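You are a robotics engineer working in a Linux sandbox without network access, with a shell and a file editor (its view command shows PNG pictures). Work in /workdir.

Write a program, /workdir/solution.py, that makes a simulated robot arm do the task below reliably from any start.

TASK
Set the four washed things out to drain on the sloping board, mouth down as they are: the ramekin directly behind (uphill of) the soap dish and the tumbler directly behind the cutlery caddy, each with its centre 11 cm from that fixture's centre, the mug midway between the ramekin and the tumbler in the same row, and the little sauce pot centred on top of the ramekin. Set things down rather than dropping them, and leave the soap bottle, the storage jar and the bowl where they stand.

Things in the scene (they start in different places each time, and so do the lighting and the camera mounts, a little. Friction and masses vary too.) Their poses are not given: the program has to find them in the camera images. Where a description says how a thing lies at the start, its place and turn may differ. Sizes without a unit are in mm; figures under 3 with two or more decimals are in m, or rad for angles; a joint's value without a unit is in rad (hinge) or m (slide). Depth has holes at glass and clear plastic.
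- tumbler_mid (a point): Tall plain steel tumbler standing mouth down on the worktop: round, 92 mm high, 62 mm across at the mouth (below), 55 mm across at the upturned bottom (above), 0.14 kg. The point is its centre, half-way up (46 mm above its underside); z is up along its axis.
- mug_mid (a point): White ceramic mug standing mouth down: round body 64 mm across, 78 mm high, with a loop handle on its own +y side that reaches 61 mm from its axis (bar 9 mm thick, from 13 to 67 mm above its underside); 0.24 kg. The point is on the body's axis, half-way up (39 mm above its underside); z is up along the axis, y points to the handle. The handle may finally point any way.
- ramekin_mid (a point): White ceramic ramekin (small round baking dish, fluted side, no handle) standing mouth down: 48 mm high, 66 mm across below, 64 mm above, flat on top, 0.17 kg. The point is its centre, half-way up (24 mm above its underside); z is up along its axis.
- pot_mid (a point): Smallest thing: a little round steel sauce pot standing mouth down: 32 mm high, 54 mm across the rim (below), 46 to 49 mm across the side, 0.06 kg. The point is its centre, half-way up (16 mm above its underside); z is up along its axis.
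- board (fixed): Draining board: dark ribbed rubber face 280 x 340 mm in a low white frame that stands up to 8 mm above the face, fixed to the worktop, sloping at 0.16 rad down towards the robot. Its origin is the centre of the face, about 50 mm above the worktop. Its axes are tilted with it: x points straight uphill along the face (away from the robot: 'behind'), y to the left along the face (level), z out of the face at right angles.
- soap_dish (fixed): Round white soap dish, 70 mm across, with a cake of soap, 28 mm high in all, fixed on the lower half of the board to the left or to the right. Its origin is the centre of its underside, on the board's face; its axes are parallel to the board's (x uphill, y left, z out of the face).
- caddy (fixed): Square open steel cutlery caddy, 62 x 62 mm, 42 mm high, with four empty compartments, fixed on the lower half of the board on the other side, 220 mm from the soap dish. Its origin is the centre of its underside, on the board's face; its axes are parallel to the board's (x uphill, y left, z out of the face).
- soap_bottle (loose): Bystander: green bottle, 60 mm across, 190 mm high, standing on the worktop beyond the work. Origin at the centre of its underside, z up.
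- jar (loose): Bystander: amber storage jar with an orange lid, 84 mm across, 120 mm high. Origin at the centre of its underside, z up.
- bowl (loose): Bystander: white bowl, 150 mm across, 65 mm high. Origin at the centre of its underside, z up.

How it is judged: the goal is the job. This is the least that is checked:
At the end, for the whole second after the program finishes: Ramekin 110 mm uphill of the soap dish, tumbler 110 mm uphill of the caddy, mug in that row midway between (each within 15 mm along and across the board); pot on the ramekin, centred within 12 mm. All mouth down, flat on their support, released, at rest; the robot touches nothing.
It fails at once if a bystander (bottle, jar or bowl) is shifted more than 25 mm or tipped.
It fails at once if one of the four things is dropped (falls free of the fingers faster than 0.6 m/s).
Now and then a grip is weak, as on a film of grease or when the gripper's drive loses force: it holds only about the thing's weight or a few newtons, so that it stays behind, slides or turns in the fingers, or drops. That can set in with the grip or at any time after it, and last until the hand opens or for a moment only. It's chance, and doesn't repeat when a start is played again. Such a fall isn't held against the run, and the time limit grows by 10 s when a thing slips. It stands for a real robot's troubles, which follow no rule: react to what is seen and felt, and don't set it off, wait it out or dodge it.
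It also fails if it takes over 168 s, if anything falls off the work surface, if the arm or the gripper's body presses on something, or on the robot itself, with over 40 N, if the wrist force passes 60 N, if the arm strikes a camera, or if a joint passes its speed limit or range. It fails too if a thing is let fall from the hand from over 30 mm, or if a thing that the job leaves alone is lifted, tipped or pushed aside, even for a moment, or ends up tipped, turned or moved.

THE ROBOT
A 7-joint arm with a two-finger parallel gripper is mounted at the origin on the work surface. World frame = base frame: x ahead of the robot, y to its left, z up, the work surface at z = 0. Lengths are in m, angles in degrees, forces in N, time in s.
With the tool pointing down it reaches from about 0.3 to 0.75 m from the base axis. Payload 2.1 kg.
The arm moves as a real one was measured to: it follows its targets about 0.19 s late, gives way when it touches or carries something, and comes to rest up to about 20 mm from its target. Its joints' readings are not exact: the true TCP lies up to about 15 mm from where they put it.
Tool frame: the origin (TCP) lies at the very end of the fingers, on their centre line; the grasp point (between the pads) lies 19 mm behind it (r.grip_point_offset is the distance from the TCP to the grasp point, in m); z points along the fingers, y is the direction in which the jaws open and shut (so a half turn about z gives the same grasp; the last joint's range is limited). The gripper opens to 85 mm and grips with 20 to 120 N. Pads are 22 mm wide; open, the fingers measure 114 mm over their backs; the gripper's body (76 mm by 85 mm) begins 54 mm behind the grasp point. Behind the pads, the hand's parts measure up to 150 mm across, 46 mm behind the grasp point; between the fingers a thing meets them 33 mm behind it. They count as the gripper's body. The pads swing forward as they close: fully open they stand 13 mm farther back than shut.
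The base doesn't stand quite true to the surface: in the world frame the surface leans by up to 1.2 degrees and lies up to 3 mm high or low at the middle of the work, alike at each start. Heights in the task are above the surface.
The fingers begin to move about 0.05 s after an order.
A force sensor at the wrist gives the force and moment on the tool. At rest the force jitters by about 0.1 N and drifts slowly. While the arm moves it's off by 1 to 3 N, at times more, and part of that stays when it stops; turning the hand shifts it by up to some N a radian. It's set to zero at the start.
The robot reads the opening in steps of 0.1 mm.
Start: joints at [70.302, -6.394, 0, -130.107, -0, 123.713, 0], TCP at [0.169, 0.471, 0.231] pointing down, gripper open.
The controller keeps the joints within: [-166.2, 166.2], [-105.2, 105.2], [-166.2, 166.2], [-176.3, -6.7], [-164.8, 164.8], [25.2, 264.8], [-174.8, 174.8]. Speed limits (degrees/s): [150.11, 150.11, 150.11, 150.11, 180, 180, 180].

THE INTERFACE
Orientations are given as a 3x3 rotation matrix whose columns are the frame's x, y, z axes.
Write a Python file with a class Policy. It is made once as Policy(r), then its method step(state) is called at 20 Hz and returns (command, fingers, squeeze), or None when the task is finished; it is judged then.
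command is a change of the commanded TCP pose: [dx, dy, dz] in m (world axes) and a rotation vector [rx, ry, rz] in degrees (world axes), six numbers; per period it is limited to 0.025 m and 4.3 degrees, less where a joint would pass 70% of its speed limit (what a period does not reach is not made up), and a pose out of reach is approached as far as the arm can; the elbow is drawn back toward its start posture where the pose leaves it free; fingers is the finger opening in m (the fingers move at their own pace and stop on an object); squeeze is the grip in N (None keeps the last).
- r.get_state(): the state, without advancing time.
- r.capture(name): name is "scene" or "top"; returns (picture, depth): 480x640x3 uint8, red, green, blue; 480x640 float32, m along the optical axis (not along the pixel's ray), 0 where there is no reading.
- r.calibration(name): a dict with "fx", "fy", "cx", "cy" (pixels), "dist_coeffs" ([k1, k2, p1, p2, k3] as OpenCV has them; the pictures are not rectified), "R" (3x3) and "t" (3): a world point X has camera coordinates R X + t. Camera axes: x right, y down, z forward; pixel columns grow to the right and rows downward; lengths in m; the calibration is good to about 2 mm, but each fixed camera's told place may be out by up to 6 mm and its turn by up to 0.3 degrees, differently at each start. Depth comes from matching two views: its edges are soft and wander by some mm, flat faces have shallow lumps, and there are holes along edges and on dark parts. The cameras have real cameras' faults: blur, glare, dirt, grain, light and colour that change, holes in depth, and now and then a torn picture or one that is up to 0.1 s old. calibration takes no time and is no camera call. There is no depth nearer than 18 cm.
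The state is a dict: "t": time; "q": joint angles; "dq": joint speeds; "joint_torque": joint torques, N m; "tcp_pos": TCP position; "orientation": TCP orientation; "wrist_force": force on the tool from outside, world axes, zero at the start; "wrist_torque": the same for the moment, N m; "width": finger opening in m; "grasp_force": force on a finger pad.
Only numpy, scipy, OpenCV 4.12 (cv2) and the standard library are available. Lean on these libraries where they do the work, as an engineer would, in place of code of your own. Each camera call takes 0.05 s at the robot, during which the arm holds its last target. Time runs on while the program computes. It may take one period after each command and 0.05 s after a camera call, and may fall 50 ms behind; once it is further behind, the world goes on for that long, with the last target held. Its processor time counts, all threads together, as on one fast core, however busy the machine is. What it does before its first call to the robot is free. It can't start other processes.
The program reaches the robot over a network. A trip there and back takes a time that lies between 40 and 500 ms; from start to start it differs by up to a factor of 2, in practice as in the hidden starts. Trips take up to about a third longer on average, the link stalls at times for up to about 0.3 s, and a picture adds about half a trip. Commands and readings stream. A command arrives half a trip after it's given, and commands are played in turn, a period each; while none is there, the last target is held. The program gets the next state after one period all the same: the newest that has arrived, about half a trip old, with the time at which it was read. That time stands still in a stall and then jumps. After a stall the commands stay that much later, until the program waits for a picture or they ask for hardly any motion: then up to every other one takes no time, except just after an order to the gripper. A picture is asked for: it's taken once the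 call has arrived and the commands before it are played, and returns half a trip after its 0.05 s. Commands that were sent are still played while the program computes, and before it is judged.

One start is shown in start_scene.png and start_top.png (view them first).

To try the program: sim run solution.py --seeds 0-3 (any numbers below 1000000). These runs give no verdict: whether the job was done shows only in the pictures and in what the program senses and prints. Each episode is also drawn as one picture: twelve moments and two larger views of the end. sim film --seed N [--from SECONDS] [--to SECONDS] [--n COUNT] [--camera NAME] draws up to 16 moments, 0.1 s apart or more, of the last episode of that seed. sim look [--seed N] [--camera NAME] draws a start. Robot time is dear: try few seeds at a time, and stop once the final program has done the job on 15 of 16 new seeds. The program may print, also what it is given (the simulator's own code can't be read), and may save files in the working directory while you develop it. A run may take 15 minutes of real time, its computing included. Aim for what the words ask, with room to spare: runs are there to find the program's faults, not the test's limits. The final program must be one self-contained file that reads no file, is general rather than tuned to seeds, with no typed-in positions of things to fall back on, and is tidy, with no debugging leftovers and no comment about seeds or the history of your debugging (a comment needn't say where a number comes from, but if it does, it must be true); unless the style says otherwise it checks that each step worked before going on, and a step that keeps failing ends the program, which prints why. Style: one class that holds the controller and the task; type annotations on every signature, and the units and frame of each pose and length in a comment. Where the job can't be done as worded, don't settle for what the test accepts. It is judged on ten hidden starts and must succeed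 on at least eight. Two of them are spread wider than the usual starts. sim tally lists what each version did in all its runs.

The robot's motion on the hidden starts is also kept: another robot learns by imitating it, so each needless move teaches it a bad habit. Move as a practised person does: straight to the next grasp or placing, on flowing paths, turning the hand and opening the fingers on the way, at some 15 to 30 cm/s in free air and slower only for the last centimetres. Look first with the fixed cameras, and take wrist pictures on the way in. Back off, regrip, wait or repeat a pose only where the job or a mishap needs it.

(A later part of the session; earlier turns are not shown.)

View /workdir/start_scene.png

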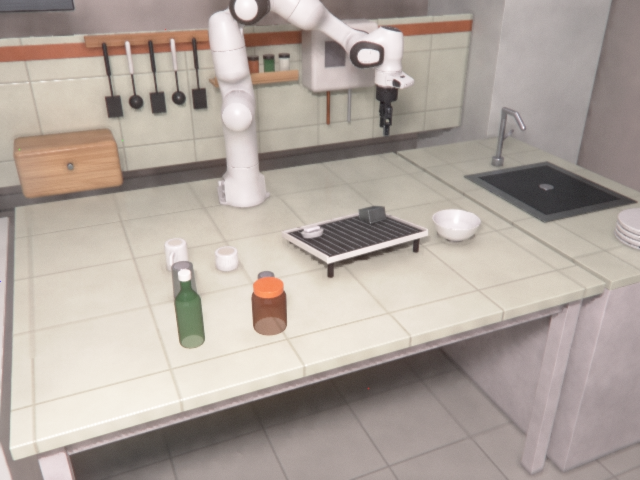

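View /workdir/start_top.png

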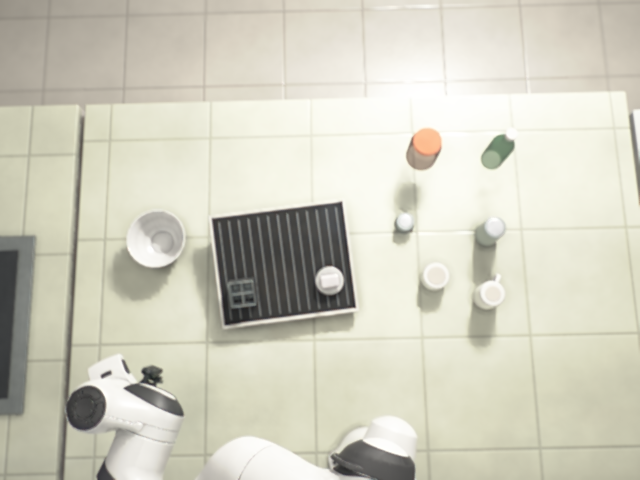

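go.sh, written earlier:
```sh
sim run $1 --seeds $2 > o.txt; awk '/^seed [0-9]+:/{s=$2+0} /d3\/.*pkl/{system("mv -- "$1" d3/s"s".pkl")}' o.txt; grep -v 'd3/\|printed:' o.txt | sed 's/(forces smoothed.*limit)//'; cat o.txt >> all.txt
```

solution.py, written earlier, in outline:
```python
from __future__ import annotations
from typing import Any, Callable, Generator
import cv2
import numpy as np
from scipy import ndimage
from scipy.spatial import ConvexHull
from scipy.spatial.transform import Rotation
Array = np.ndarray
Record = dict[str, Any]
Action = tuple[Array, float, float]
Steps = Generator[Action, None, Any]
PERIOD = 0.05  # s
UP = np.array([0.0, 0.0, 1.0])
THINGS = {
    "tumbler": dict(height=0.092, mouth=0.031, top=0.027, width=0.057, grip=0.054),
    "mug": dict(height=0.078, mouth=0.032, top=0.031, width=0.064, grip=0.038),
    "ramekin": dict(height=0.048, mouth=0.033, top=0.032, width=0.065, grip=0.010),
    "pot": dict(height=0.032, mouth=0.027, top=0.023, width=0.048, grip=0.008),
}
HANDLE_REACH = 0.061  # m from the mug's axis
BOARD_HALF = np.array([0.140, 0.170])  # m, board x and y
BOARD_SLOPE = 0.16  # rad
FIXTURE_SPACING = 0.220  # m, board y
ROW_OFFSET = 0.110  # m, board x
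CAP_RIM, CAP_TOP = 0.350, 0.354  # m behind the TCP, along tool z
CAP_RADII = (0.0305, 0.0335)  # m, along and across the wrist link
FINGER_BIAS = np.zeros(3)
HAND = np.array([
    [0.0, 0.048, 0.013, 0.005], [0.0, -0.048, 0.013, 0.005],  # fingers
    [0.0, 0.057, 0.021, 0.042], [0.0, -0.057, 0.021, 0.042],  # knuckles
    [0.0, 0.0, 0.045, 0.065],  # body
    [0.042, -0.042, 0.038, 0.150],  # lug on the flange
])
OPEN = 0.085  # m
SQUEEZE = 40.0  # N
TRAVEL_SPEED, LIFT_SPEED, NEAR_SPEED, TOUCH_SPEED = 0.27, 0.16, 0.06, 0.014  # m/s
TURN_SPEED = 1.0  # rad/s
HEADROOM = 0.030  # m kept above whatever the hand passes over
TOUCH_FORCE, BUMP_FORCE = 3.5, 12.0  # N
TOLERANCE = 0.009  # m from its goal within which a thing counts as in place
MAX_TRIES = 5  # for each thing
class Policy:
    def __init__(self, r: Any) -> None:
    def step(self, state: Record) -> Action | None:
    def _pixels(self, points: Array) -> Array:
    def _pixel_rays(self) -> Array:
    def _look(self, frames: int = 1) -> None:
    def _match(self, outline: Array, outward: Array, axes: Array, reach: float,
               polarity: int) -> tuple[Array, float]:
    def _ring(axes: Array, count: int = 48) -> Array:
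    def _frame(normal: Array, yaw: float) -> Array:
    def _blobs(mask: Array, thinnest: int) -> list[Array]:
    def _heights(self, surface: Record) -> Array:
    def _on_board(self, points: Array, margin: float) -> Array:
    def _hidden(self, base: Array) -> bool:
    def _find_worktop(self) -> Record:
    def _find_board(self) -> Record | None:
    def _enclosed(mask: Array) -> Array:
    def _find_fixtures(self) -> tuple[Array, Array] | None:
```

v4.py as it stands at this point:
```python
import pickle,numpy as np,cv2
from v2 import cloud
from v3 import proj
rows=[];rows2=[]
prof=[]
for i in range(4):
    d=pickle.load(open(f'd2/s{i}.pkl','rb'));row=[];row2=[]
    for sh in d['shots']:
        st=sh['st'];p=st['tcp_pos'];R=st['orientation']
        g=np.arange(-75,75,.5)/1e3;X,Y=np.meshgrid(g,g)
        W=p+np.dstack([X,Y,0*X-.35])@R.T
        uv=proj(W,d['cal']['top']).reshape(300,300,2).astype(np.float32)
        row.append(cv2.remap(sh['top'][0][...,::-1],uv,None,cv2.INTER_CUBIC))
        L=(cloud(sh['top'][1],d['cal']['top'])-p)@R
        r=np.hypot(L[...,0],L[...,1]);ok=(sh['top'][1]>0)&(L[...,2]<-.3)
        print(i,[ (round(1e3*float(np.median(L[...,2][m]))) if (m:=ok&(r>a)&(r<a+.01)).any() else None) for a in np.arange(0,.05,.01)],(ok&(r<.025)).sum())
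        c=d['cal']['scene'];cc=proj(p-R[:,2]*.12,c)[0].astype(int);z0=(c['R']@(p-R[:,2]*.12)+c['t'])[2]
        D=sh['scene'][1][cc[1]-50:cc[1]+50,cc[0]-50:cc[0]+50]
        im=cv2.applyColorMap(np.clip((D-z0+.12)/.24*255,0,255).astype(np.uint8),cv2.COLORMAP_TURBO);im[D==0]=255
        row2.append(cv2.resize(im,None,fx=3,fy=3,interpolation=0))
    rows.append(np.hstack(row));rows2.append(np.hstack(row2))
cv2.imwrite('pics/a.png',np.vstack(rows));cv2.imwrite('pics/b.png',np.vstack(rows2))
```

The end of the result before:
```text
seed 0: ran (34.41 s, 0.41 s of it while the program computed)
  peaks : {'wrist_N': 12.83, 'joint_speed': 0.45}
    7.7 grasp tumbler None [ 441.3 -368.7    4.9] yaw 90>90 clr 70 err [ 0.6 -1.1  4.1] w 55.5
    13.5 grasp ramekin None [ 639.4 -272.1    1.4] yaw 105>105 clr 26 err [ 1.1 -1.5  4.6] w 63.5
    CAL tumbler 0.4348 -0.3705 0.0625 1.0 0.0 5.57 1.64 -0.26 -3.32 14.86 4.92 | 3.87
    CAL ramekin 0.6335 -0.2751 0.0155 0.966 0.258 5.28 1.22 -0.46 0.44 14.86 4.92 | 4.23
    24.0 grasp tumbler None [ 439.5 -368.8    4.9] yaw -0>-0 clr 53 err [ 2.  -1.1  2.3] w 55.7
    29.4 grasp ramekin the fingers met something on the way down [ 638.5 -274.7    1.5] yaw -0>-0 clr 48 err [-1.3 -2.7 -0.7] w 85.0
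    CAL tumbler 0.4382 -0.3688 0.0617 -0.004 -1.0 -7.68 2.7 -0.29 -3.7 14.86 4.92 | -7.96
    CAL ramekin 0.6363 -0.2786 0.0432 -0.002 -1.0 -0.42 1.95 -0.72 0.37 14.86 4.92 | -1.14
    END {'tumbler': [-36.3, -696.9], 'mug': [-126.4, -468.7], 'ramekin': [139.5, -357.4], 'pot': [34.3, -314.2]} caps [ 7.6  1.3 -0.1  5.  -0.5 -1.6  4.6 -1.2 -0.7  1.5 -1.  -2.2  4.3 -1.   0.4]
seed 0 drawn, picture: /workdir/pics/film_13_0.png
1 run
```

```bash
cd /workdir; sed -i 's/^FINGER_BIAS = .*/FINGER_BIAS = np.array([0.0, 0.006, 0.0])/' solution.py; cat solution.py dbg.py calx.py > cal.py; mkdir -p dcal; cp d3/s0.pkl dcal/; bash go.sh cal.py 1-4; cp d3/s[1-4].pkl dcal/
```

```text
seed 1: ran (33.63 s, 0.25 s of it while the program computed)
  peaks : {'wrist_N': 13.34, 'joint_speed': 0.38}
    7.2 grasp tumbler None [ 367.2 -221.2   -0.1] yaw 90>90 clr 60 err [ 0.8 -1.5  2.4] w 56.0
    12.9 grasp ramekin None [ 512.6 -261.9   -2.4] yaw 90>90 clr 27 err [ 3.  -0.4  4.5] w 63.5
    CAL tumbler 0.3681 -0.2351 0.0582 1.0 -0.003 -4.56 -5.43 8.15 -5.42 16.36 1.34 | 0.8
    CAL ramekin 0.5162 -0.2752 0.0139 1.0 -0.005 -5.41 -5.59 8.37 -6.1 16.36 1.34 | 0.16
    22.6 grasp tumbler None [ 362.6 -220.9   -0. ] yaw -0>-0 clr 77 err [ 1.  -0.3  1.5] w 56.0
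    28.3 grasp ramekin None [ 510.5 -263.2   -2.4] yaw -0>-0 clr 51 err [ 0.9 -1.   4.6] w 63.5
    CAL tumbler 0.3662 -0.2342 0.061 0.001 -1.0 -14.81 -5.23 7.11 -6.53 16.36 1.34 | -7.68
    CAL ramekin 0.5142 -0.2774 0.0177 0.001 -1.0 -17.26 -5.41 8.53 -5.17 16.36 1.34 | -8.71
    END {'tumbler': [-222.2, -590.2], 'mug': [-274.1, -660.4], 'ramekin': [-85.4, -436.9], 'pot': [16.1, -410.5]} caps [-2.6  7.4 -2.4 -3.8  8.4 -8.2 -5.1  7.6 -4.7 -6.   7.8 -6.6 -4.1  7.  -8.7]
seed 2: ran (32.29 s, 0.38 s of it while the program computed)
  peaks : {'wrist_N': 8.44, 'joint_speed': 0.43}
    7.3 grasp tumbler None [ 570.8 -222.9    0.8] yaw 90>90 clr 36 err [ 0.8 -0.8  2. ] w 55.7
    13.2 grasp ramekin None [ 582.8 -419.4    1.8] yaw 90>90 clr 38 err [ 1.2 -0.7  4.1] w 63.9
    CAL tumbler 0.5635 -0.2307 0.0574 1.0 0.001 11.05 4.49 -0.41 0.67 10.85 5.48 | 6.57
    CAL ramekin 0.5748 -0.4271 0.0164 1.0 0.005 10.91 5.49 -0.51 -0.38 10.85 5.48 | 5.42
    21.6 grasp tumbler None [ 573.9 -222.5    0.8] yaw -0>-0 clr 48 err [ 0.9 -0.5  2.2] w 55.9
    27.2 grasp ramekin None [ 585.5 -420.6    1.8] yaw -0>-0 clr 76 err [ 0.8 -0.8  3.3] w 64.0
    CAL tumbler 0.5683 -0.2288 0.0572 0.001 -1.0 -7.64 5.33 -1.38 -0.6 10.85 5.48 | -9.02
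    CAL ramekin 0.5781 -0.4264 0.0151 -0.0 -1.0 -9.83 5.57 -0.48 -0.62 10.85 5.48 | -10.31
    END {'tumbler': [39.4, -406.6], 'mug': [-91.3, -304.8], 'ramekin': [82.4, -377.2], 'pot': [-48.2, -302.1]} caps [ 6.9  1.7 -0.5  5.6 -0.5  1.3  6.1 -0.2 -1.4  6.3 -0.6  0.2]
seed 3: ran (29.54 s, 0.41 s of it while the program computed)
  peaks : {'wrist_N': 11.79, 'joint_speed': 0.38}
    7.9 grasp tumbler None [ 668.5 -241.4    9.5] yaw 75>75 clr 18 err [ 1.4 -1.   3.5] w 55.5
    14.9 grasp ramekin None [ 394.6 -254.5   13.8] yaw 90>90 clr 73 err [ 2.2 -1.4  6. ] w 63.2
    CAL tumbler 0.6662 -0.2431 0.0624 0.966 -0.259 0.1 -1.5 -3.51 5.26 15.28 9.55 | 0.7
    CAL ramekin 0.394 -0.2576 0.0233 1.0 0.001 -1.09 -1.78 -1.82 11.04 15.28 9.55 | 0.8
    24.1 grasp ramekin None [ 392.7 -254.7   13.8] yaw -0>-0 clr 40 err [ 1.2 -0.6  3.3] w 63.5
    CAL ramekin 0.3913 -0.2571 0.0199 0.002 -1.0 -2.92 -1.36 -2.47 8.89 15.28 9.55 | -5.51
    END {'tumbler': [61.2, -452.0], 'mug': [-5.1, -397.7], 'ramekin': [-208.3, -236.3], 'pot': [-148.5, -118.3]} caps [ 2.4 -4.5  3.4 -1.3 -3.1  6.4 -0.9 -2.   7.1 -0.7 -3.3  6.8 -0.2 -1.6  7.1]
seed 4: ran (31.55 s, 0.24 s of it while the program computed)
  peaks : {'wrist_N': 14.04, 'joint_speed': 0.4}
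    7.4 grasp tumbler None [ 374.8 -292.5    3.7] yaw 90>90 clr 72 err [ 0.7 -0.5  1.3] w 56.2
    12.5 grasp ramekin the fingers met something on the way down [ 588.9 -268.7    0.1] yaw 90>90 clr 55 err [ 2.9  0.8 -1.2] w 85.0
    CAL tumbler 0.3736 -0.2967 0.0625 1.0 -0.006 -5.61 -7.72 0.7 -2.21 16.05 6.59 | 2.09
    CAL ramekin 0.5935 -0.274 0.042 1.0 -0.001 6.96 -6.75 -1.65 -5.38 16.05 6.59 | 13.69
    20.7 grasp tumbler None [ 367.1 -291.9    3.8] yaw -0>-0 clr 54 err [-1.2  0.6  4.6] w 55.7
    26.4 grasp ramekin None [ 600.2 -267.3   -0.1] yaw -0>-0 clr 74 err [ 0.3 -0.9  3.9] w 63.5
    CAL tumbler 0.3693 -0.2948 0.0656 -0.006 -1.0 -4.74 -7.43 0.56 -1.68 16.05 6.59 | -4.21
    CAL ramekin 0.6055 -0.2721 0.0181 0.001 -1.0 -8.33 -8.33 -1.89 -3.09 16.05 6.59 | -10.19
    END {'tumbler': [-119.6, -566.5], 'mug': [146.8, -222.9], 'ramekin': [104.2, -280.6], 'pot': [-142.2, -466.0]} caps [ 0.  -0.5 -2.8 -4.7 -1.4 -3.9 -7.7 -1.3 -2.  -7.4 -2.  -7.4 -4.4 -1.4 -2.5]
seed 1 drawn, picture: /workdir/pics/film_17_1.png
seed 2 drawn, picture: /workdir/pics/film_17_2.png
seed 3 drawn, picture: /workdir/pics/film_17_3.png
seed 4 drawn, picture: /workdir/pics/film_17_4.png
4 run
```

```bash
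cd /workdir; cat > h.py <<'E'
import pickle,sys,numpy as np,cv2
from solution import *
np.set_printoptions(precision=1,suppress=True,linewidth=200)
class R:
    def __init__(s,cal,fr,st): s.cal=cal;s.fr=fr;s.i=-1;s.st=st
    def calibration(s,n): return s.cal
    def capture(s,n): s.i+=1; return s.fr[s.i%len(s.fr)]
    def get_state(s): return s.st
def load(f):
    d=pickle.load(open(f,'rb'));sh=d['shots'][0];p=Policy(R(d['cal'],sh['fr'],sh['st']));p._survey();return d,p
def see(p,sh): p.robot.fr=sh['fr'];p.robot.st=sh['st'];p._look(len(sh['fr']))
if __name__=='__main__':
    d=pickle.load(open(f'd3/s{sys.argv[1]}.pkl','rb'))
    for l in d['log'][::int(sys.argv[4]) if len(sys.argv)>4 else 1]:
        s=l['st']
        if float(sys.argv[2])<=s['t']<=float(sys.argv[3]):
            print('%.2f'%s['t'],'ref',l['ref']*1e3,'tcp',(s['tcp_pos']+l['off'])*1e3,'rot',Rotation.from_matrix(s['orientation']@l['att'].T).as_rotvec(degrees=True),'trim',l['trim'][:3]*1e3,'F',s['wrist_force'],'%.0f %.1f %.1f'%(l['f']*1e3,s['width']*1e3,s['grasp_force']))
E
python3 h.py 4 9.5 15.5 2; python3 - <<'E'
from h import *
d,p=load('d3/s4.pkl')
for sh in d['shots']:
    see(p,sh);print(round(sh['st']['t'],1),p._find_cap()*1e3,np.abs(sh['st']['dq']).max().round(1),[(n,[f['base']*1e3 for f in p._find_thing(n,p.worktop)]) for n in THINGS])
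E
sim film --seed 4 --from 10.5 --to 15 --n 12
```

```text
9.54 ref [ 458.4 -282.7  120. ] tcp [ 384.8 -294.    90.4] rot [-0.6 -0.7  0.3] trim [ 0.6 -2.6  1.1] F [ 0.4 -1.1  0.7] 85 85.0 0.0
9.63 ref [ 484.  -279.9  117.3] tcp [ 392.9 -291.8  103.3] rot [-0.5 -1.2  0.1] trim [ 0.6 -2.6  1.1] F [ 0.8 -0.7  0.6] 85 85.0 0.0
9.74 ref [ 508.3 -277.2  111.7] tcp [ 407.9 -288.4  115.6] rot [-0.5 -1.5  0.2] trim [ 0.6 -2.6  1.1] F [ 0.3 -1.7  1. ] 85 85.0 0.0
9.84 ref [ 531.2 -274.7  103. ] tcp [ 426.7 -284.6  123.9] rot [-0.8 -1.8  0.3] trim [ 0.6 -2.6  1.1] F [ 0.2 -0.9  1.1] 85 85.0 0.0
9.93 ref [ 552.2 -272.4   92.6] tcp [ 447.  -281.7  127.9] rot [-1.1 -1.8  0.5] trim [ 0.6 -2.6  1.1] F [ 0.9 -1.9  0.8] 85 85.0 0.0
10.04 ref [ 569.7 -270.4   82.9] tcp [ 473.  -278.9  127.2] rot [-1.4 -1.8  0.6] trim [ 0.6 -2.6  1.1] F [-0.7 -1.1 -0.3] 85 85.0 0.0
10.13 ref [ 581.7 -269.1   75.7] tcp [ 495.2 -276.7  122.2] rot [-1.5 -1.7  0.6] trim [ 0.6 -2.6  1.1] F [ 1.1 -0.4  0.8] 85 85.0 0.0
10.24 ref [ 587.8 -268.4   71.8] tcp [ 520.2 -274.3  112.2] rot [-1.5 -1.6  0.6] trim [ 0.6 -2.6  1.1] F [ 1.6  0.3 -0.3] 85 85.0 0.0
10.34 ref [ 589.8 -268.2   70.3] tcp [ 541.4 -272.2  100.4] rot [-1.5 -1.5  0.7] trim [ 0.6 -2.6  1.1] F [ 1.3 -1.1 -0.6] 85 85.0 0.0
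10.44 ref [ 590.  -268.2   70.1] tcp [ 559.4 -270.6   88.3] rot [-1.5 -1.3  0.7] trim [ 0.6 -2.6  1.1] F [ 1.6 -0.2 -0.6] 85 85.0 0.0
10.54 ref [ 590.  -268.2   70.1] tcp [ 573.  -269.6   77.7] rot [-1.5 -1.1  0.7] trim [ 0.1 -2.6  1.6] F [ 1.2 -0.8 -1. ] 85 85.0 0.0
10.64 ref [ 590.  -268.2   70.1] tcp [ 581.6 -269.6   70.5] rot [-1.5 -1.   0.7] trim [-0.4 -2.6  2. ] F [ 1.4 -1.1 -0.8] 85 85.0 0.0
11.06 ref [ 590.  -268.2   69.7] tcp [ 588.2 -271.1   68.7] rot [-1.4 -0.8  0.5] trim [-0.7 -2.1  2.5] F [ 1.  -0.5  0.1] 85 85.0 0.0
11.16 ref [ 589.9 -268.2   68.3] tcp [ 588.2 -271.3   68.9] rot [-1.4 -0.8  0.5] trim [-0.6 -1.5  2.8] F [ 0.9 -0.7  0.1] 85 85.0 0.0
11.26 ref [ 589.9 -268.2   65.3] tcp [ 588.1 -271.3   68.9] rot [-1.4 -0.8  0.5] trim [-0.3 -1.   3. ] F [ 0.8 -0.6  0.2] 85 85.0 0.0
11.36 ref [ 589.8 -268.3   60.7] tcp [ 588.  -270.9   68.8] rot [-1.3 -0.8  0.4] trim [-0.  -0.6  2.9] F [ 0.6 -0.6  0. ] 85 85.0 0.0
11.46 ref [ 589.7 -268.3   55.1] tcp [ 587.7 -270.1   68.6] rot [-1.1 -0.7  0.4] trim [ 0.4 -0.5  2.9] F [ 1.  -0.5  0.2] 85 85.0 0.0
11.56 ref [ 589.6 -268.3   49.1] tcp [ 587.3 -269.3   68.4] rot [-0.9 -0.6  0.3] trim [ 0.9 -0.5  2.9] F [ 0.8 -0.6 -0.1] 85 85.0 0.0
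11.65 ref [ 589.5 -268.4   43.1] tcp [ 586.9 -268.6   67.5] rot [-0.8 -0.5  0.3] trim [ 1.5 -0.7  2.9] F [ 1.3 -0.5 -0.1] 85 85.0 0.0
11.76 ref [ 589.4 -268.4   37.1] tcp [ 586.3 -267.8   64.4] rot [-0.6 -0.4  0.2] trim [ 2.2 -0.9  2.9] F [ 1.1 -0.2 -0.1] 85 85.0 0.0
11.86 ref [ 589.4 -268.5   31.1] tcp [ 585.4 -267.2   59.6] rot [-0.3 -0.1  0.1] trim [ 3.1 -1.3  2.9] F [ 0.8 -1.1  0.2] 85 85.0 0.0
11.96 ref [ 589.3 -268.5   25.1] tcp [ 584.5 -266.7   53.7] rot [-0.1  0.3  0.1] trim [ 4.1 -1.7  2.9] F [ 0.9 -0.9  0.5] 85 85.0 0.0
12.06 ref [ 589.2 -268.5   19.5] tcp [ 583.8 -266.3   47.4] rot [0.2 0.7 0.1] trim [ 5.  -2.1  2.9] F [ 0.7 -0.8 -0.1] 85 85.0 0.0
12.16 ref [ 589.1 -268.6   14.9] tcp [ 583.3 -266.    41.4] rot [0.4 1.  0. ] trim [ 6.  -2.6  2.9] F [ 0.8 -0.3  0.4] 85 85.0 0.0
12.26 ref [ 589.2 -268.5   24. ] tcp [ 586.8 -266.6   40.3] rot [0.3 0.7 0. ] trim [ 6.  -2.7  2.9] F [-0.2  0.3  6.7] 85 85.0 3.7
12.36 ref [ 589.5 -268.4   37.6] tcp [ 589.2 -267.2   39.9] rot [0.3 0.3 0.1] trim [ 6.  -2.7  2.9] F [0.8 0.4 8.5] 85 85.0 4.1
12.46 ref [ 589.5 -268.4   40.3] tcp [ 592.4 -267.6   39.1] rot [ 0.1 -0.2  0.1] trim [ 6.  -2.7  2.9] F [1.4 0.4 9. ] 85 85.0 4.6
12.56 ref [ 589.5 -268.4   40.3] tcp [ 595.5 -267.8   38.5] rot [ 0.  -0.6  0.1] trim [ 6.  -2.7  2.9] F [1.7 0.  6.8] 85 85.0 3.7
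12.66 ref [ 589.5 -268.4   40.3] tcp [ 596.1 -268.1   38.9] rot [ 0.  -0.7  0. ] trim [ 6.  -2.7  2.9] F [0.4 0.  2.7] 85 85.0 1.2
12.76 ref [ 589.5 -268.4   40.4] tcp [ 596.  -269.1   39.2] rot [-0.  -0.8 -0.1] trim [ 6.  -2.7  2.9] F [ 0.1 -0.3  2. ] 85 85.0 1.0
13.48 ref [ 589.5 -268.4   41.3] tcp [ 596.1 -270.1   39.5] rot [ 0.1 -0.9 -0.3] trim [ 5.  -2.4  2.9] F [ 0.5 -0.5  0.9] 85 85.0 0.4
13.58 ref [ 589.6 -268.3   45.1] tcp [ 596.1 -270.1   39.5] rot [ 0.1 -0.9 -0.3] trim [ 4.1 -2.1  2.9] F [ 0.6 -0.4  0.9] 85 85.0 0.4
13.68 ref [ 589.7 -267.1   52.9] tcp [ 596.1 -270.1   39.5] rot [ 0.1 -0.9 -0.3] trim [ 3.1 -1.8  2.9] F [ 0.5 -0.5  0.9] 85 85.0 0.4
13.78 ref [ 590.  -262.3   64.2] tcp [ 596.1 -270.1   39.5] rot [ 0.1 -0.8 -0.3] trim [ 2.2 -1.6  3.1] F [ 0.5 -0.6  0.9] 85 85.0 0.5
13.88 ref [ 590.4 -252.1   77.4] tcp [ 596.  -270.    39.6] rot [ 0.1 -0.8 -0.3] trim [ 1.2 -1.3  3.2] F [ 0.6 -0.7  0.4] 85 85.0 0.3
13.98 ref [ 591.1 -236.2   90.4] tcp [ 595.6 -269.3   40.6] rot [ 0.2 -0.6 -0.3] trim [ 0.7 -1.2  3.2] F [ 0.8 -0.5 -0.4] 85 85.0 0.0
14.08 ref [ 591.8 -216.7  102.7] tcp [ 595.4 -267.4   44.9] rot [ 0.3 -0.4 -0.3] trim [ 0.7 -1.2  3.2] F [ 1.4 -0.3 -1.2] 85 85.0 0.0
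14.18 ref [ 592.6 -195.8  114.9] tcp [ 596.1 -263.4   54.2] rot [ 0.5 -0.2 -0.3] trim [ 0.7 -1.2  3.2] F [ 1.1 -1.3 -0.7] 85 85.0 0.0
14.28 ref [ 593.4 -174.7  127. ] tcp [ 598.1 -256.8   66.5] rot [ 0.6 -0.1 -0.3] trim [ 0.7 -1.2  3.2] F [ 0.3 -2.2 -0.9] 85 85.0 0.0
14.38 ref [ 594.1 -153.7  139.1] tcp [ 601.1 -244.3   81.7] rot [ 0.7 -0.2 -0.4] trim [ 0.7 -1.2  3.2] F [ 0.7 -2.2  0.3] 85 85.0 0.0
14.48 ref [ 594.9 -132.7  151.2] tcp [ 604.  -223.7   97.4] rot [ 0.8 -0.2 -0.4] trim [ 0.7 -1.2  3.2] F [ 1.2 -2.3  1.6] 85 85.0 0.0
14.58 ref [ 595.7 -111.7  163.3] tcp [ 606.  -200.7  110.6] rot [ 0.9 -0.2 -0.3] trim [ 0.7 -1.2  3.2] F [ 0.7 -1.2  1. ] 85 85.0 0.0
14.68 ref [596.5 -91.1 175.1] tcp [ 607.1 -178.8  122. ] rot [ 0.9 -0.1 -0.2] trim [ 0.7 -1.2  3.2] F [ 0.6 -0.3 -0.5] 85 85.0 0.0
14.78 ref [597.2 -72.8 185.7] tcp [ 607.7 -153.9  135. ] rot [ 1.  -0.1 -0.1] trim [ 0.7 -1.2  3.2] F [ 0.8 -1.5 -0.8] 85 85.0 0.0
14.88 ref [597.7 -59.2 193.5] tcp [ 607.9 -132.2  147.1] rot [ 1.1 -0.  -0.1] trim [ 0.7 -1.2  3.2] F [ 1.7 -0.4 -1.5] 85 85.0 0.0
14.97 ref [598.  -51.4 198. ] tcp [ 608.1 -112.9  158.3] rot [ 1.2 -0.  -0.1] trim [ 0.7 -1.2  3.2] F [ 0.9 -0.4 -0.4] 85 85.0 0.0
15.08 ref [598.1 -48.4 199.7] tcp [608.5 -90.6 171.5] rot [ 1.2 -0.1 -0.1] trim [ 0.7 -1.2  3.2] F [ 0.5 -0.5 -1.1] 85 85.0 0.0
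15.18 ref [598.1 -48.  200. ] tcp [608.7 -71.8 182.7] rot [ 1.3 -0.2 -0.1] trim [ 0.7 -1.2  3.2] F [ 0.8 -0.6 -1.3] 85 85.0 0.0
15.28 ref [598.1 -47.9 200. ] tcp [608.7 -57.  191.7] rot [ 1.3 -0.3 -0. ] trim [ 0.7 -1.2  3.2] F [ 1.  -0.6  0.5] 85 85.0 0.0
15.38 ref [598.1 -47.9 200. ] tcp [608.4 -48.1 197.4] rot [ 1.3 -0.3 -0. ] trim [ 0.7 -1.2  3.2] F [1.3 0.4 0.5] 85 85.0 0.0
15.47 ref [598. -48. 200.] tcp [607.4 -45.7 199. ] rot [ 1.3 -0.4 -0. ] trim [ 0.7 -1.2  3.2] F [ 0.8 -0.1  0. ] 85 85.0 0.0
0.9 [ 0.  -0.5 -2.8] 0.2 [('tumbler', [array([ 374.8, -292.5,    3.7])]), ('mug', [array([ 674. , -106. ,   -2.3])]), ('ramekin', [array([ 588.6, -268.2,    0.1])]), ('pot', [array([ 323.4, -404.5,    5.3])])]
5.3 [-9.6 -1.1  1.6] 15.2 [('tumbler', []), ('mug', [array([ 673.7, -106.8,   -2.3])]), ('ramekin', [array([ 588.9, -268.7,    0.1])]), ('pot', [])]
8.0 [-7.7  0.7 -2.2] 6.3 [('tumbler', []), ('mug', [array([ 674. , -105.8,   -2.3])]), ('ramekin', [array([ 588.7, -268.1,    0.1])]), ('pot', [])]
11.0 [-8.3 -0.8 -4.7] 2.3 [('tumbler', []), ('mug', []), ('ramekin', []), ('pot', [array([ 323.7, -404.3,    5.3])])]
13.1 [-6.7 -1.6 -5.4] 0.6 [('tumbler', []), ('mug', []), ('ramekin', []), ('pot', [array([ 323.5, -404.8,    5.3])])]
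15.8 [-4.7 -1.4 -3.9] 0.2 [('tumbler', [array([ 367.1, -291.9,    3.8])]), ('mug', []), ('ramekin', [array([ 600.1, -267.2,   -0.1])]), ('pot', [array([ 325.1, -404.3,    5.2])])]
18.5 [-7.7 -1.3 -2. ] 1.7 [('tumbler', []), ('mug', [array([ 673.3, -105.9,   -2.3])]), ('ramekin', [array([ 600.2, -267.3,   -0.1])]), ('pot', [])]
21.3 [-7.4  0.6 -1.7] 0.9 [('tumbler', []), ('mug', [array([ 673.9, -106.1,   -2.3])]), ('ramekin', [array([ 600.3, -267.5,   -0.1])]), ('pot', [])]
24.3 [-7.4 -2.  -7.4] 1.9 [('tumbler', []), ('mug', []), ('ramekin', []), ('pot', [array([ 322.8, -404.4,    5.3])])]
27.0 [-8.3 -1.9 -3.1] 0.2 [('tumbler', []), ('mug', []), ('ramekin', []), ('pot', [array([ 323.8, -403.9,    5.3])])]
30.1 [-4.4 -1.4 -2.5] 0.4 [('tumbler', [array([ 367.9, -290.4,    3.8])]), ('mug', []), ('ramekin', [array([ 602.4, -263.9,   -0.1])]), ('pot', [array([ 325. , -404.4,    5.2])])]
picture: /workdir/pics/part_0_4.png
```

```bash
cd /workdir; cat > kin.py <<'E'
import numpy as np
A=[0,0,0,.0825,-.0825,0,.088];Dd=[.333,0,.316,0,.384,0,0];AL=np.array([0,-1,1,1,-1,1,1])*np.pi/2
def fk(q):
    T=np.eye(4);Z=[];O=[]
    for a,d,al,t in zip(A,Dd,AL,q):
        c,s,ca,sa=np.cos(t),np.sin(t),np.cos(al),np.sin(al)
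        T=T@np.array([[c,-s,0,a],[s*ca,c*ca,-sa,-d*sa],[s*sa,c*sa,ca,d*ca],[0,0,0,1]]);Z.append(T[:3,2]);O.append(T[:3,3])
    return T,np.array(Z),np.array(O)
def jac(q,p):
    T,Z,O=fk(q);return np.r_[np.cross(Z,p-O).T,Z.T]
E
cat > idn.py <<'E'
from h import *
from kin import *
from scipy.optimize import least_squares
np.set_printoptions(precision=3)
runs=[]
for i in range(5):
    d=pickle.load(open(f'dcal/s{i}.pkl','rb'));L=d['log'][:-1]
    s0=d['shots'][0]['st'];p=s0['tcp_pos'].copy();Rr=Rotation.from_matrix(s0['orientation']);P=[];RR=[]
    if i==0: T=fk(np.radians(s0['q']))[0];print((p-T[:3,3])@T[:3,:3],T[:3,:3].T@s0['orientation'])
    for l in L:
        p=p+l['a'][0][:3];Rr=Rotation.from_rotvec(l['a'][0][3:],degrees=True)*Rr;P.append(p);RR.append(Rr.as_matrix())
    runs.append(([l['st'] for l in L],np.array(P),np.array(RR),[s['i'] for s in d['shots']]))
data=[]
for S,P,RR,cuts in runs:
    t=np.array([s['t'] for s in S]);q=np.radians([s['q'] for s in S]);n=len(S)
    ok=np.array([k>9 and k<n-3 and np.abs(np.diff(t[k-9:k+3])-.05).max()<.012 and not any(-2<=k-c<10 for c in cuts) for k in range(n)])
    K=np.where(ok)[0]
    dqm=np.radians([s['dq'] for s in S])
    dq=(q[K+1]-q[K-1])/(t[K+1]-t[K-1])[:,None];ddq=(dqm[K+1]-dqm[K-1])/.1
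    J=np.array([jac(q[k],S[k]['tcp_pos']) for k in K])
    X=np.array([S[k]['tcp_pos'] for k in K]);Rm=np.array([S[k]['orientation'] for k in K])
    # joint error by iterating the pseudo-inverse
    E=np.array([np.c_[P[K-dl]-X,Rotation.from_matrix(RR[K-dl]@Rm.transpose(0,2,1)).as_rotvec()] for dl in range(10)])
    F=np.array([S[k]['wrist_force'][2] for k in K]);m=(abs(F)<3)&(np.linalg.norm(np.einsum('nij,nj->ni',J,dq)[:,:3],axis=1)<.2)
    data.append((J[m],dq[m],ddq[m],E[:,m]))
def res(x,mode):
    out=[]
    for i,(J,dq,ddq,E) in enumerate(data):
        dl=np.clip(x[i],0,8.99);a=int(dl);e=E[a]*(1-dl+a)+E[a+1]*(dl-a)+x[5:11]*1e-3
        f,Kq,Dq,M=x[11:18],x[18:25],x[25:32],x[36:43];Kx=np.repeat(x[32:34],3);Dx=np.repeat(x[34:36],3)
        if mode=='joint': Kx=Kx*0;Dx=Dx*0
        Jt=J.transpose(0,2,1);Kk=Jt*Kx@J+np.diag(Kq);Dm=Jt*Dx@J+np.diag(Dq);C=J@np.linalg.inv(Kk)
        mv=np.abs(dq)>.006
        tau=np.einsum('nij,nj->ni',Dm,dq)+f*np.sign(dq)*mv+M*ddq
        r=e-np.einsum('nij,nj->ni',C,tau)
        out.append(np.einsum('nij,nj->ni',W[i],r).ravel())
    return np.r_[np.concatenate(out),(x[18:36]/x0[18:36]-1)*3]
W=[]
for J,dq,ddq,E in data:
    v=np.where(np.abs(dq)>.006,.001,.02)**2
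    W.append(np.linalg.inv(np.linalg.cholesky((J*v[:,None])@J.transpose(0,2,1)+np.diag([.001]*3+[.002]*3)**2)))
x0=np.r_[[4.5]*5,np.zeros(6),[.5]*7,40,30,50,25,35,25,10,4,6,5,5,3,2,1,750,15,37,2,[.5]*7]
for mode in('joint','hyb'):
    r=least_squares(res,x0,args=(mode,),loss='soft_l1',x_scale=np.abs(x0)+.5,max_nfev=40);x=r.x
    print(mode,r.cost,len(r.fun),np.median(abs(r.fun)),'\ndelay',x[:5],'off',x[5:11],'\nf',x[11:18],'\nKq',x[18:25],'\nDq',x[25:32],x[32:36],'M',x[36:])
np.save('dyn.npy',x)
E
python3 idn.py
cat > ba.py <<'E'
from h import *
from kin import *
import glob
np.set_printoptions(precision=2)
def sk(v): return np.array([[0,-v[2],v[1]],[v[2],0,-v[0]],[-v[1],v[0],0]])
eps=[]
def caprow(p,st):
    c=p._find_cap()
    if c is None: return None
    q=np.radians(st['q']);X=st['tcp_pos']-.35*st['orientation'][:,2];J=jac(q,X)[:3]
    if np.linalg.norm(J@np.radians(st['dq']))>.012: return None
    link=st['orientation']@Rotation.from_euler('z',-q[6]).as_matrix()
    return ('cap',c,J,X,link,st)
for i in range(5):
    d,p=load(f'dcal/s{i}.pkl');obs=[];pend=[]
    for k,sh in enumerate(d['shots']):
        see(p,sh);obs.append(caprow(p,sh['st']))
        if 'scene' in sh:
            if sh['st']['width']<.07: pend.append((k,'tumbler' if sh['st']['width']<.06 else 'ramekin',sh['st']))
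        else:
            for e in list(pend):
                _,n,st=e;F=p._find_thing(n,p.worktop)
                if F:
                    pend.remove(e);X=F[0]['base']+(THINGS[n]['grip']+.012)*F[0]['axes'][:,2]
                    obs.append(('tcp',X-st['tcp_pos'],jac(np.radians(st['q']),X)[:3],X,st['orientation'][:,1],st))
    if i<4:
        for sh in pickle.load(open(f'd2/s{i}.pkl','rb'))['shots'][1:]:
            see(p,dict(fr=[sh['top']],st=sh['st']));obs.append(caprow(p,sh['st']))
    eps.append((p.eye,p.worktop,[o for o in obs if o]))
pickle.dump(eps,open('eps.pkl','wb'))
E
python3 ba.py
cat > ba2.py <<'E'
import pickle,numpy as np
np.set_printoptions(precision=2,suppress=True,linewidth=200)
def sk(v): return np.array([[0,-v[2],v[1]],[v[2],0,-v[0]],[-v[1],v[0],0]])
eps=pickle.load(open('eps.pkl','rb'));n=len(eps);N=13+13*n
A=[];y=[];sg=[];tag=[]
for i,(eye,wt,obs) in enumerate(eps):
    b=13+13*i
    def M(J,X):
        m=np.zeros((3,N));m[:,:7]=J;m[:,b:b+7]=J;m[:,b+7:b+10]=np.eye(3);m[:,b+10:b+13]=-sk(X-eye);return m
    for k,c,J,X,e,st in obs:
        m=M(J,X)
        if k=='cap':
            m[:,7:10]=e;B=np.linalg.svd((eye-X)[None])[2]
            for v,s in zip(B,(.0015,.0006,.0006)): A.append(v@m);y.append(v@c);sg.append(s);tag.append('d' if s>.001 else 'c')
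        else: A.append(e@m);y.append(e@c);sg.append(.001);tag.append('t')
    for X in ([.3,0,0],[.7,.35,0],[.7,-.35,0]):
        X=np.array(X);m=M(np.zeros((3,7)),X)[2];m[10:13]=[*X[:2],1];nn=wt['axes'][:,2]
        A.append(m);y.append((wt['origin']-X)@nn);sg.append(.0007);tag.append('p')
A,y,sg,tag=map(np.array,(A,y,sg,tag))
for sj in (1e-5,.001,.002,.003,.005,.008):
    P=np.r_[[.015]*7,[.003]*3,.02,.02,.01,np.tile([sj]*7+[.003]*3+[.0025]*3,n)]**2
    S=A*P@A.T+np.diag(sg**2);al=np.linalg.solve(S,y);x=P*(A.T@al);r=(y-A@x)*1e3
    print(sj,'nll %.1f'%(.5*y@al+.5*np.linalg.slogdet(S)[1]),'q',x[:7]*1e3,'cap',x[7:10]*1e3,'plane',x[10:13]*1e3,{k:round(r[tag==k].std(),2).item() for k in 'cdtp'})
    if sj==.002: print(x[13:].reshape(n,13)*1e3, r[tag=='t'])
E
python3 ba2.py
```

```text
[ 0.   -0.    0.28] [[ 1.  0.  0.]
 [-0.  1. -0.]
 [-0.  0.  1.]]
joint 5035.251125567522 7512 0.720659131307835 
delay [ 8.194  8.474  7.706 14.961  7.824] off [ 0.011  1.985 -1.054  2.64   0.208  1.001] 
f [0.171 0.13  0.261 0.112 0.621 0.402 0.187] 
Kq [39.672 33.63  50.605 27.939 37.779 24.356 10.996] 
Dq [-0.103  2.679  0.194  2.153  0.826  2.049  0.354] [750.  15.  37.   2.] M [-0.005  0.138 -0.091  0.037 -0.204  0.026 -0.057]
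hyb 3063.9671716765884 7512 0.589500680817292 
delay [7.378 7.486 6.811 8.083 6.84 ] off [-0.16   2.441 -2.85   5.295  2.032 -0.676] 
f [0.234 0.745 0.507 0.362 0.68  0.654 0.132] 
Kq [16.425 48.595 30.682  5.99  32.201 30.247  4.305] 
Dq [1.959 7.422 3.547 1.306 3.313 2.451 0.327] [136.43    5.262   3.184   0.45 ] M [ 0.403  0.504 -0.039  0.084 -0.141  0.109 -0.023]
1e-05 nll -1425.8 q [-1.47  4.55  7.26 -3.   24.66 -1.19 -1.93] cap [-1.21  2.27 -2.14] plane [-14.23  -5.88   8.05] {'c': 0.65, 'd': 1.35, 't': 1.02, 'p': 0.89}
0.001 nll -1437.6 q [-1.07  4.67  7.11 -2.43 22.83 -1.99 -3.03] cap [-1.33  2.62 -1.99] plane [-14.24  -5.9    8.02] {'c': 0.61, 'd': 1.34, 't': 0.86, 'p': 0.5}
0.002 nll -1443.2 q [-0.57  4.7   6.79 -1.77 21.9  -2.99 -2.73] cap [-1.46  2.83 -1.81] plane [-14.22  -5.87   8.  ] {'c': 0.57, 'd': 1.32, 't': 0.78, 'p': 0.35}
[[-1.13  0.71 -0.05  0.81 -0.63 -1.06  0.01  4.27  1.11  1.25  1.02 -0.47 -1.74]
 [ 1.01  0.19 -0.04 -0.08 -1.13 -0.34 -0.05 -1.27  4.1  -2.52  3.92  2.22  0.84]
 [ 0.37 -0.09  0.94  4.58  1.21 -1.33 -0.02  4.22  0.56 -0.49 -0.1  -1.77  0.78]
 [ 0.29 -1.04  0.93 -4.53 -0.02  1.36 -0.    0.86  0.58  8.06 -2.9  -0.33  0.4 ]
 [-0.55  0.32 -1.66 -0.81  0.96  1.31  0.02 -1.7   1.94 -0.59 -0.42  2.27 -1.25]] [ 0.02 -0.95  0.22  0.23 -1.13  0.67  0.48  1.51 -0.72  0.07 -1.37  0.57 -0.56 -0.2   0.48  1.05 -0.81]
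0.003 nll -1443.9 q [-0.26  4.69  6.54 -1.43 21.4  -3.45 -1.94] cap [-1.52  2.94 -1.71] plane [-14.21  -5.86   7.99] {'c': 0.56, 'd': 1.3, 't': 0.72, 'p': 0.3}
0.005 nll -1440.8 q [ 0.07  4.62  6.18 -1.18 20.79 -3.66 -0.66] cap [-1.55  3.02 -1.62] plane [-14.21  -5.86   7.99] {'c': 0.56, 'd': 1.28, 't': 0.66, 'p': 0.27}
0.008 nll -1434.3 q [ 0.27  4.46  5.77 -1.06 20.21 -3.57  0.24] cap [-1.55  3.01 -1.58] plane [-14.21  -5.87   8.  ] {'c': 0.56, 'd': 1.27, 't': 0.63, 'p': 0.26}
```

```bash
cd /workdir; sed -i 's/for dl in range(10)/for dl in range(12)/; s/0,8.99/0,10.99/; s/k>9 and/k>11 and/; s/-2<=k-c<10/-2<=k-c<12/; s/\[4.5\]\*5/[7.]*5/; s/-1)\*3\]/-1)*1]/; s/max_nfev=40/max_nfev=120/' idn.py; python3 idn.py; python3 - <<'E'
from h import *
np.set_printoptions(precision=2)
d=pickle.load(open('dcal/s4.pkl','rb'))
for l in d['log']:
    s=l['st']
    if 10.2<s['t']<12.3 or s['t']<1.7: print('%.2f'%s['t'],l['a'][0][:3]*1e3,s['q'],s['dq'].round(1))
E
```

```text
[ 0.   -0.    0.28] [[ 1.  0.  0.]
 [-0.  1. -0.]
 [-0.  0.  1.]]
joint 4755.860455286842 6936 0.7468431458965407 
delay [8.613 8.9   8.133 9.432 8.243] off [-0.079  2.031 -1.028  2.737  0.376  1.101] 
f [0.14  0.115 0.225 0.117 0.58  0.421 0.182] 
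Kq [32.311 35.069 43.443 29.045 35.1   27.004 10.704] 
Dq [-0.794  2.172 -0.749  1.676  0.012  1.808  0.113] [750.  15.  37.   2.] M [-0.036  0.08  -0.074 -0.002 -0.193 -0.011 -0.061]
hyb 2877.9787323080445 6936 0.5994816125728085 
delay [7.415 7.529 6.852 8.124 6.887] off [-0.151  2.469 -2.833  5.322  2.15  -0.584] 
f [0.24  0.772 0.524 0.38  0.672 0.667 0.138] 
Kq [16.842 50.757 31.481  5.467 31.598 32.168  4.517] 
Dq [1.94  7.664 3.505 1.195 3.129 2.679 0.334] [143.643   5.427   3.275   0.452] M [ 0.417  0.503 -0.056  0.079 -0.154  0.115 -0.025]
0.00 [ 0.05 -0.03 -0.01] [  70.3    -6.14    0.   -130.14    0.    123.71   -0.  ] [-0.1 -0.1 -0.1  0.   0.1 -0.  -0. ]
1.08 [ 0.12 -0.44 -0.06] [  70.3    -6.14    0.   -130.14   -0.    123.71   -0.  ] [-0.1 -0.  -0.1  0.1  0.   0.  -0. ]
1.13 [ 0.32 -1.15 -0.16] [  70.3    -6.14   -0.   -130.14    0.    123.71    0.  ] [-0.2  0.1 -0.   0.1  0.   0.  -0. ]
1.18 [ 0.63 -2.28 -0.31] [  70.3    -6.14    0.   -130.14    0.    123.71   -0.  ] [ 0.  -0.1  0.1 -0.  -0.1 -0.2 -0. ]
1.23 [ 1.04 -3.77 -0.52] [  70.3    -6.14    0.   -130.14    0.    123.71   -0.  ] [ 0.1  0.  -0.1 -0.2 -0.1  0.   0.1]
1.28 [ 1.52 -5.52 -0.76] [  70.3    -6.14   -0.   -130.14   -0.    123.71   -0.  ] [-0.   0.1  0.  -0.2 -0.1 -0.   0.2]
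1.33 [ 2.03 -7.36 -1.01] [  70.3    -6.14   -0.   -130.14   -0.    123.71    0.  ] [ 0.1  0.1 -0.2 -0.2 -0.1 -0.  -0. ]
1.38 [ 2.51 -9.11 -1.25] [  70.3    -6.14    0.   -130.14   -0.    123.71   -0.  ] [ 0.   0.   0.   0.  -0.1  0.  -0.2]
1.43 [  2.92 -10.61  -1.45] [  70.3    -6.14   -0.   -130.14    0.    123.71    0.  ] [ 0.1  0.1  0.3 -0.1 -0.1 -0.1 -0. ]
1.48 [  3.23 -11.74  -1.61] [  70.3    -6.14   -0.   -130.16   -0.    123.71   -0.  ] [-0.   0.  -0.2 -0.7  0.1 -0.2 -0.1]
1.53 [  3.42 -12.46  -1.71] [  70.3    -6.14   -0.02 -130.22    0.    123.71    0.  ] [ 0.  -0.  -0.7 -1.8  0.2  0.1 -0. ]
1.58 [  3.51 -12.81  -1.75] [  70.3    -6.15   -0.09 -130.35    0.    123.71   -0.  ] [ 0.1 -0.4 -1.9 -3.6 -0.   0.  -0.3]
1.63 [  3.53 -12.9   -1.77] [  70.26   -6.22   -0.22 -130.62   -0.    123.71   -0.11] [-1.2 -2.3 -3.2 -7.3  0.1 -0.1 -4.2]
1.68 [  3.53 -12.91  -1.77] [  70.17   -6.43   -0.41 -131.09    0.    123.71   -0.43] [ -2.6  -6.1  -4.7 -12.   -0.1  -0.   -8.6]
10.24 [ 2.4   0.26 -1.6 ] [ -18.53   16.51   -9.63 -119.95    2.09  137.7  -119.88] [ 1.1 38.7 10.4 39.7  3.3 -2.9 10.3]
10.28 [ 1.33  0.14 -0.96] [ -18.49   18.12   -9.21 -118.3     2.22  137.6  -119.46] [ 1.1 38.6  9.8 39.1  2.7 -2.3 10. ]
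10.34 [ 0.6   0.06 -0.48] [ -18.42   20.34   -8.67 -116.06    2.36  137.47 -118.89] [ 0.9 37.5  8.7 37.6  1.9 -2.   9.4]
10.38 [ 0.19  0.02 -0.18] [ -18.39   21.86   -8.33 -114.52    2.42  137.39 -118.51] [ 0.8 35.8  8.1 35.8  1.3 -2.1  8.9]
10.44 [ 0.03  0.   -0.04] [ -18.35   23.85   -7.9  -112.51    2.48  137.27 -118.03] [ 0.4 32.5  6.8 32.8  0.4 -2.2  7.9]
10.49 [0. 0. 0.] [ -18.33   25.38   -7.58 -110.97    2.49  137.17 -117.66] [ 0.1 28.6  5.4 28.8  0.  -2.1  6.6]
10.54 [-0.48 -0.03  0.48] [ -18.33   26.7    -7.33 -109.63    2.49  137.08 -117.36] [-0.  24.   4.4 24.3 -0.1 -1.7  5.4]
10.59 [-0.48  0.03  0.48] [ -18.33   27.78   -7.14 -108.53    2.49  137.   -117.14] [-0.1 19.2  3.1 19.6  0.  -1.5  4. ]
10.64 [-0.   -0.   -0.02] [ -18.33   28.61   -7.01 -107.68    2.49  136.92 -116.97] [ 0.  14.2  2.  15.  -0.1 -1.4  2.8]
11.01 [-0.22  0.26  0.22] [ -18.41   29.86   -6.84 -105.86    2.49  136.17 -116.63] [-0.8 -0.2  0.2  1.3  0.  -1.2  0.1]
11.06 [-0.1   0.28 -0.09] [ -18.44   29.86   -6.83 -105.8     2.49  136.12 -116.63] [-0.5 -0.1  0.2  0.6  0.1 -0.8  0.1]
11.11 [ 0.03  0.28 -0.43] [ -18.46   29.86   -6.82 -105.78    2.49  136.08 -116.63] [-0.3  0.   0.3  0.2  0.  -0.4  0. ]
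11.16 [ 0.05  0.27 -0.75] [ -18.48   29.86   -6.81 -105.77    2.49  136.07 -116.63] [-0.2 -0.2  0.1  0.   0.1 -0.2  0. ]
11.21 [ 0.06  0.26 -1.13] [ -18.48   29.86   -6.81 -105.77    2.49  136.07 -116.63] [-0.1  0.1  0.2 -0.1  0.2 -0.1  0. ]
11.26 [ 0.13  0.24 -1.69] [ -18.5    29.86   -6.8  -105.77    2.49  136.06 -116.63] [-0.4  0.1  0.8 -0.1  0.1 -0.   0.1]
11.30 [ 0.12  0.21 -2.13] [ -18.52   29.86   -6.76 -105.77    2.49  136.05 -116.62] [-1.   0.2  1.1  0.2 -0.1 -0.5  0.4]
11.36 [ 0.13  0.13 -2.47] [ -18.6    29.86   -6.67 -105.76    2.49  135.99 -116.59] [-1.5  0.1  1.8  0.2 -0.  -1.5  0.4]
11.40 [ 0.16  0.08 -2.74] [ -18.67   29.86   -6.59 -105.74    2.49  135.93 -116.57] [-2.  -0.1  2.3  0.3  0.  -1.8  0.5]
11.46 [ 0.18  0.02 -2.9 ] [ -18.79   29.86   -6.45 -105.72    2.49  135.82 -116.54] [-2.5  0.1  2.3  0.4 -0.  -1.8  0.7]
11.51 [ 0.19 -0.02 -2.99] [ -18.9    29.86   -6.32 -105.7     2.49  135.73 -116.51] [-2.4  0.2  2.7  0.3  0.  -1.6  0.6]
11.56 [ 0.22 -0.05 -3.01] [ -19.02   29.86   -6.18 -105.7     2.49  135.65 -116.47] [-2.5  0.1  2.9 -0.  -0.  -1.4  0.5]
11.61 [ 0.24 -0.09 -3.  ] [ -19.15   29.88   -6.04 -105.7     2.49  135.6  -116.44] [-2.5  0.6  2.9 -0.1  0.  -0.8  0.6]
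11.65 [ 0.25 -0.1  -3.  ] [ -19.26   29.92   -5.92 -105.69    2.49  135.58 -116.42] [-2.5  1.4  2.9 -0.1 -0.   0.1  0.6]
11.71 [ 0.28 -0.14 -3.01] [ -19.41   30.04   -5.76 -105.68    2.49  135.58 -116.39] [-2.7  3.   2.9  0.6 -0.2 -0.1  0.6]
11.76 [ 0.33 -0.16 -2.99] [ -19.54   30.21   -5.62 -105.64    2.49  135.58 -116.37] [-2.6  4.1  2.6  1.1  0.2  0.1  0.5]
11.80 [ 0.37 -0.18 -3.  ] [ -19.65   30.4    -5.5  -105.58    2.49  135.58 -116.35] [-2.4  4.9  2.8  1.4  0.  -0.   0.4]
11.86 [ 0.43 -0.21 -3.  ] [ -19.79   30.73   -5.35 -105.48    2.49  135.58 -116.33] [-2.5  6.2  2.6  2.1 -0.1 -0.1  0.2]
11.90 [ 0.43 -0.22 -3.  ] [ -19.9    31.     -5.24 -105.38    2.49  135.58 -116.32] [-2.7  6.9  2.6  2.7 -0.1  0.   0.3]
11.96 [ 0.43 -0.24 -2.99] [ -20.04   31.42   -5.1  -105.22    2.49  135.58 -116.31] [-2.4  7.3  2.4  3.2  0.1  0.1  0.1]
12.00 [ 0.43 -0.24 -2.91] [ -20.13   31.73   -5.   -105.09    2.49  135.58 -116.3 ] [-2.3  7.6  2.4  3.2 -0.   0.   0.2]
12.06 [ 0.44 -0.25 -2.74] [ -20.26   32.18   -4.87 -104.88    2.49  135.58 -116.29] [-2.1  7.8  2.2  3.7 -0.  -0.1  0.2]
12.11 [ 0.44 -0.25 -2.48] [ -20.36   32.56   -4.77 -104.7     2.49  135.58 -116.28] [-2.   7.6  1.8  4.  -0.   0.2  0.2]
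12.16 [ 0.45 -0.25 -2.13] [ -20.47   32.94   -4.67 -104.51    2.49  135.59 -116.27] [-1.9  7.6  1.9  3.7  0.   0.5  0.2]
12.21 [-0.01 -0.11 -1.72] [ -20.57   33.2    -4.53 -104.27    2.49  135.86 -116.27] [-2.   2.7  3.   5.7 -0.2  1.8  0.3]
12.26 [ 0.18  0.07 10.84] [ -20.65   33.35   -4.42 -104.05    2.49  135.87 -116.24] [-1.4  3.   1.5  3.1  0.1  1.1  0.5]
```

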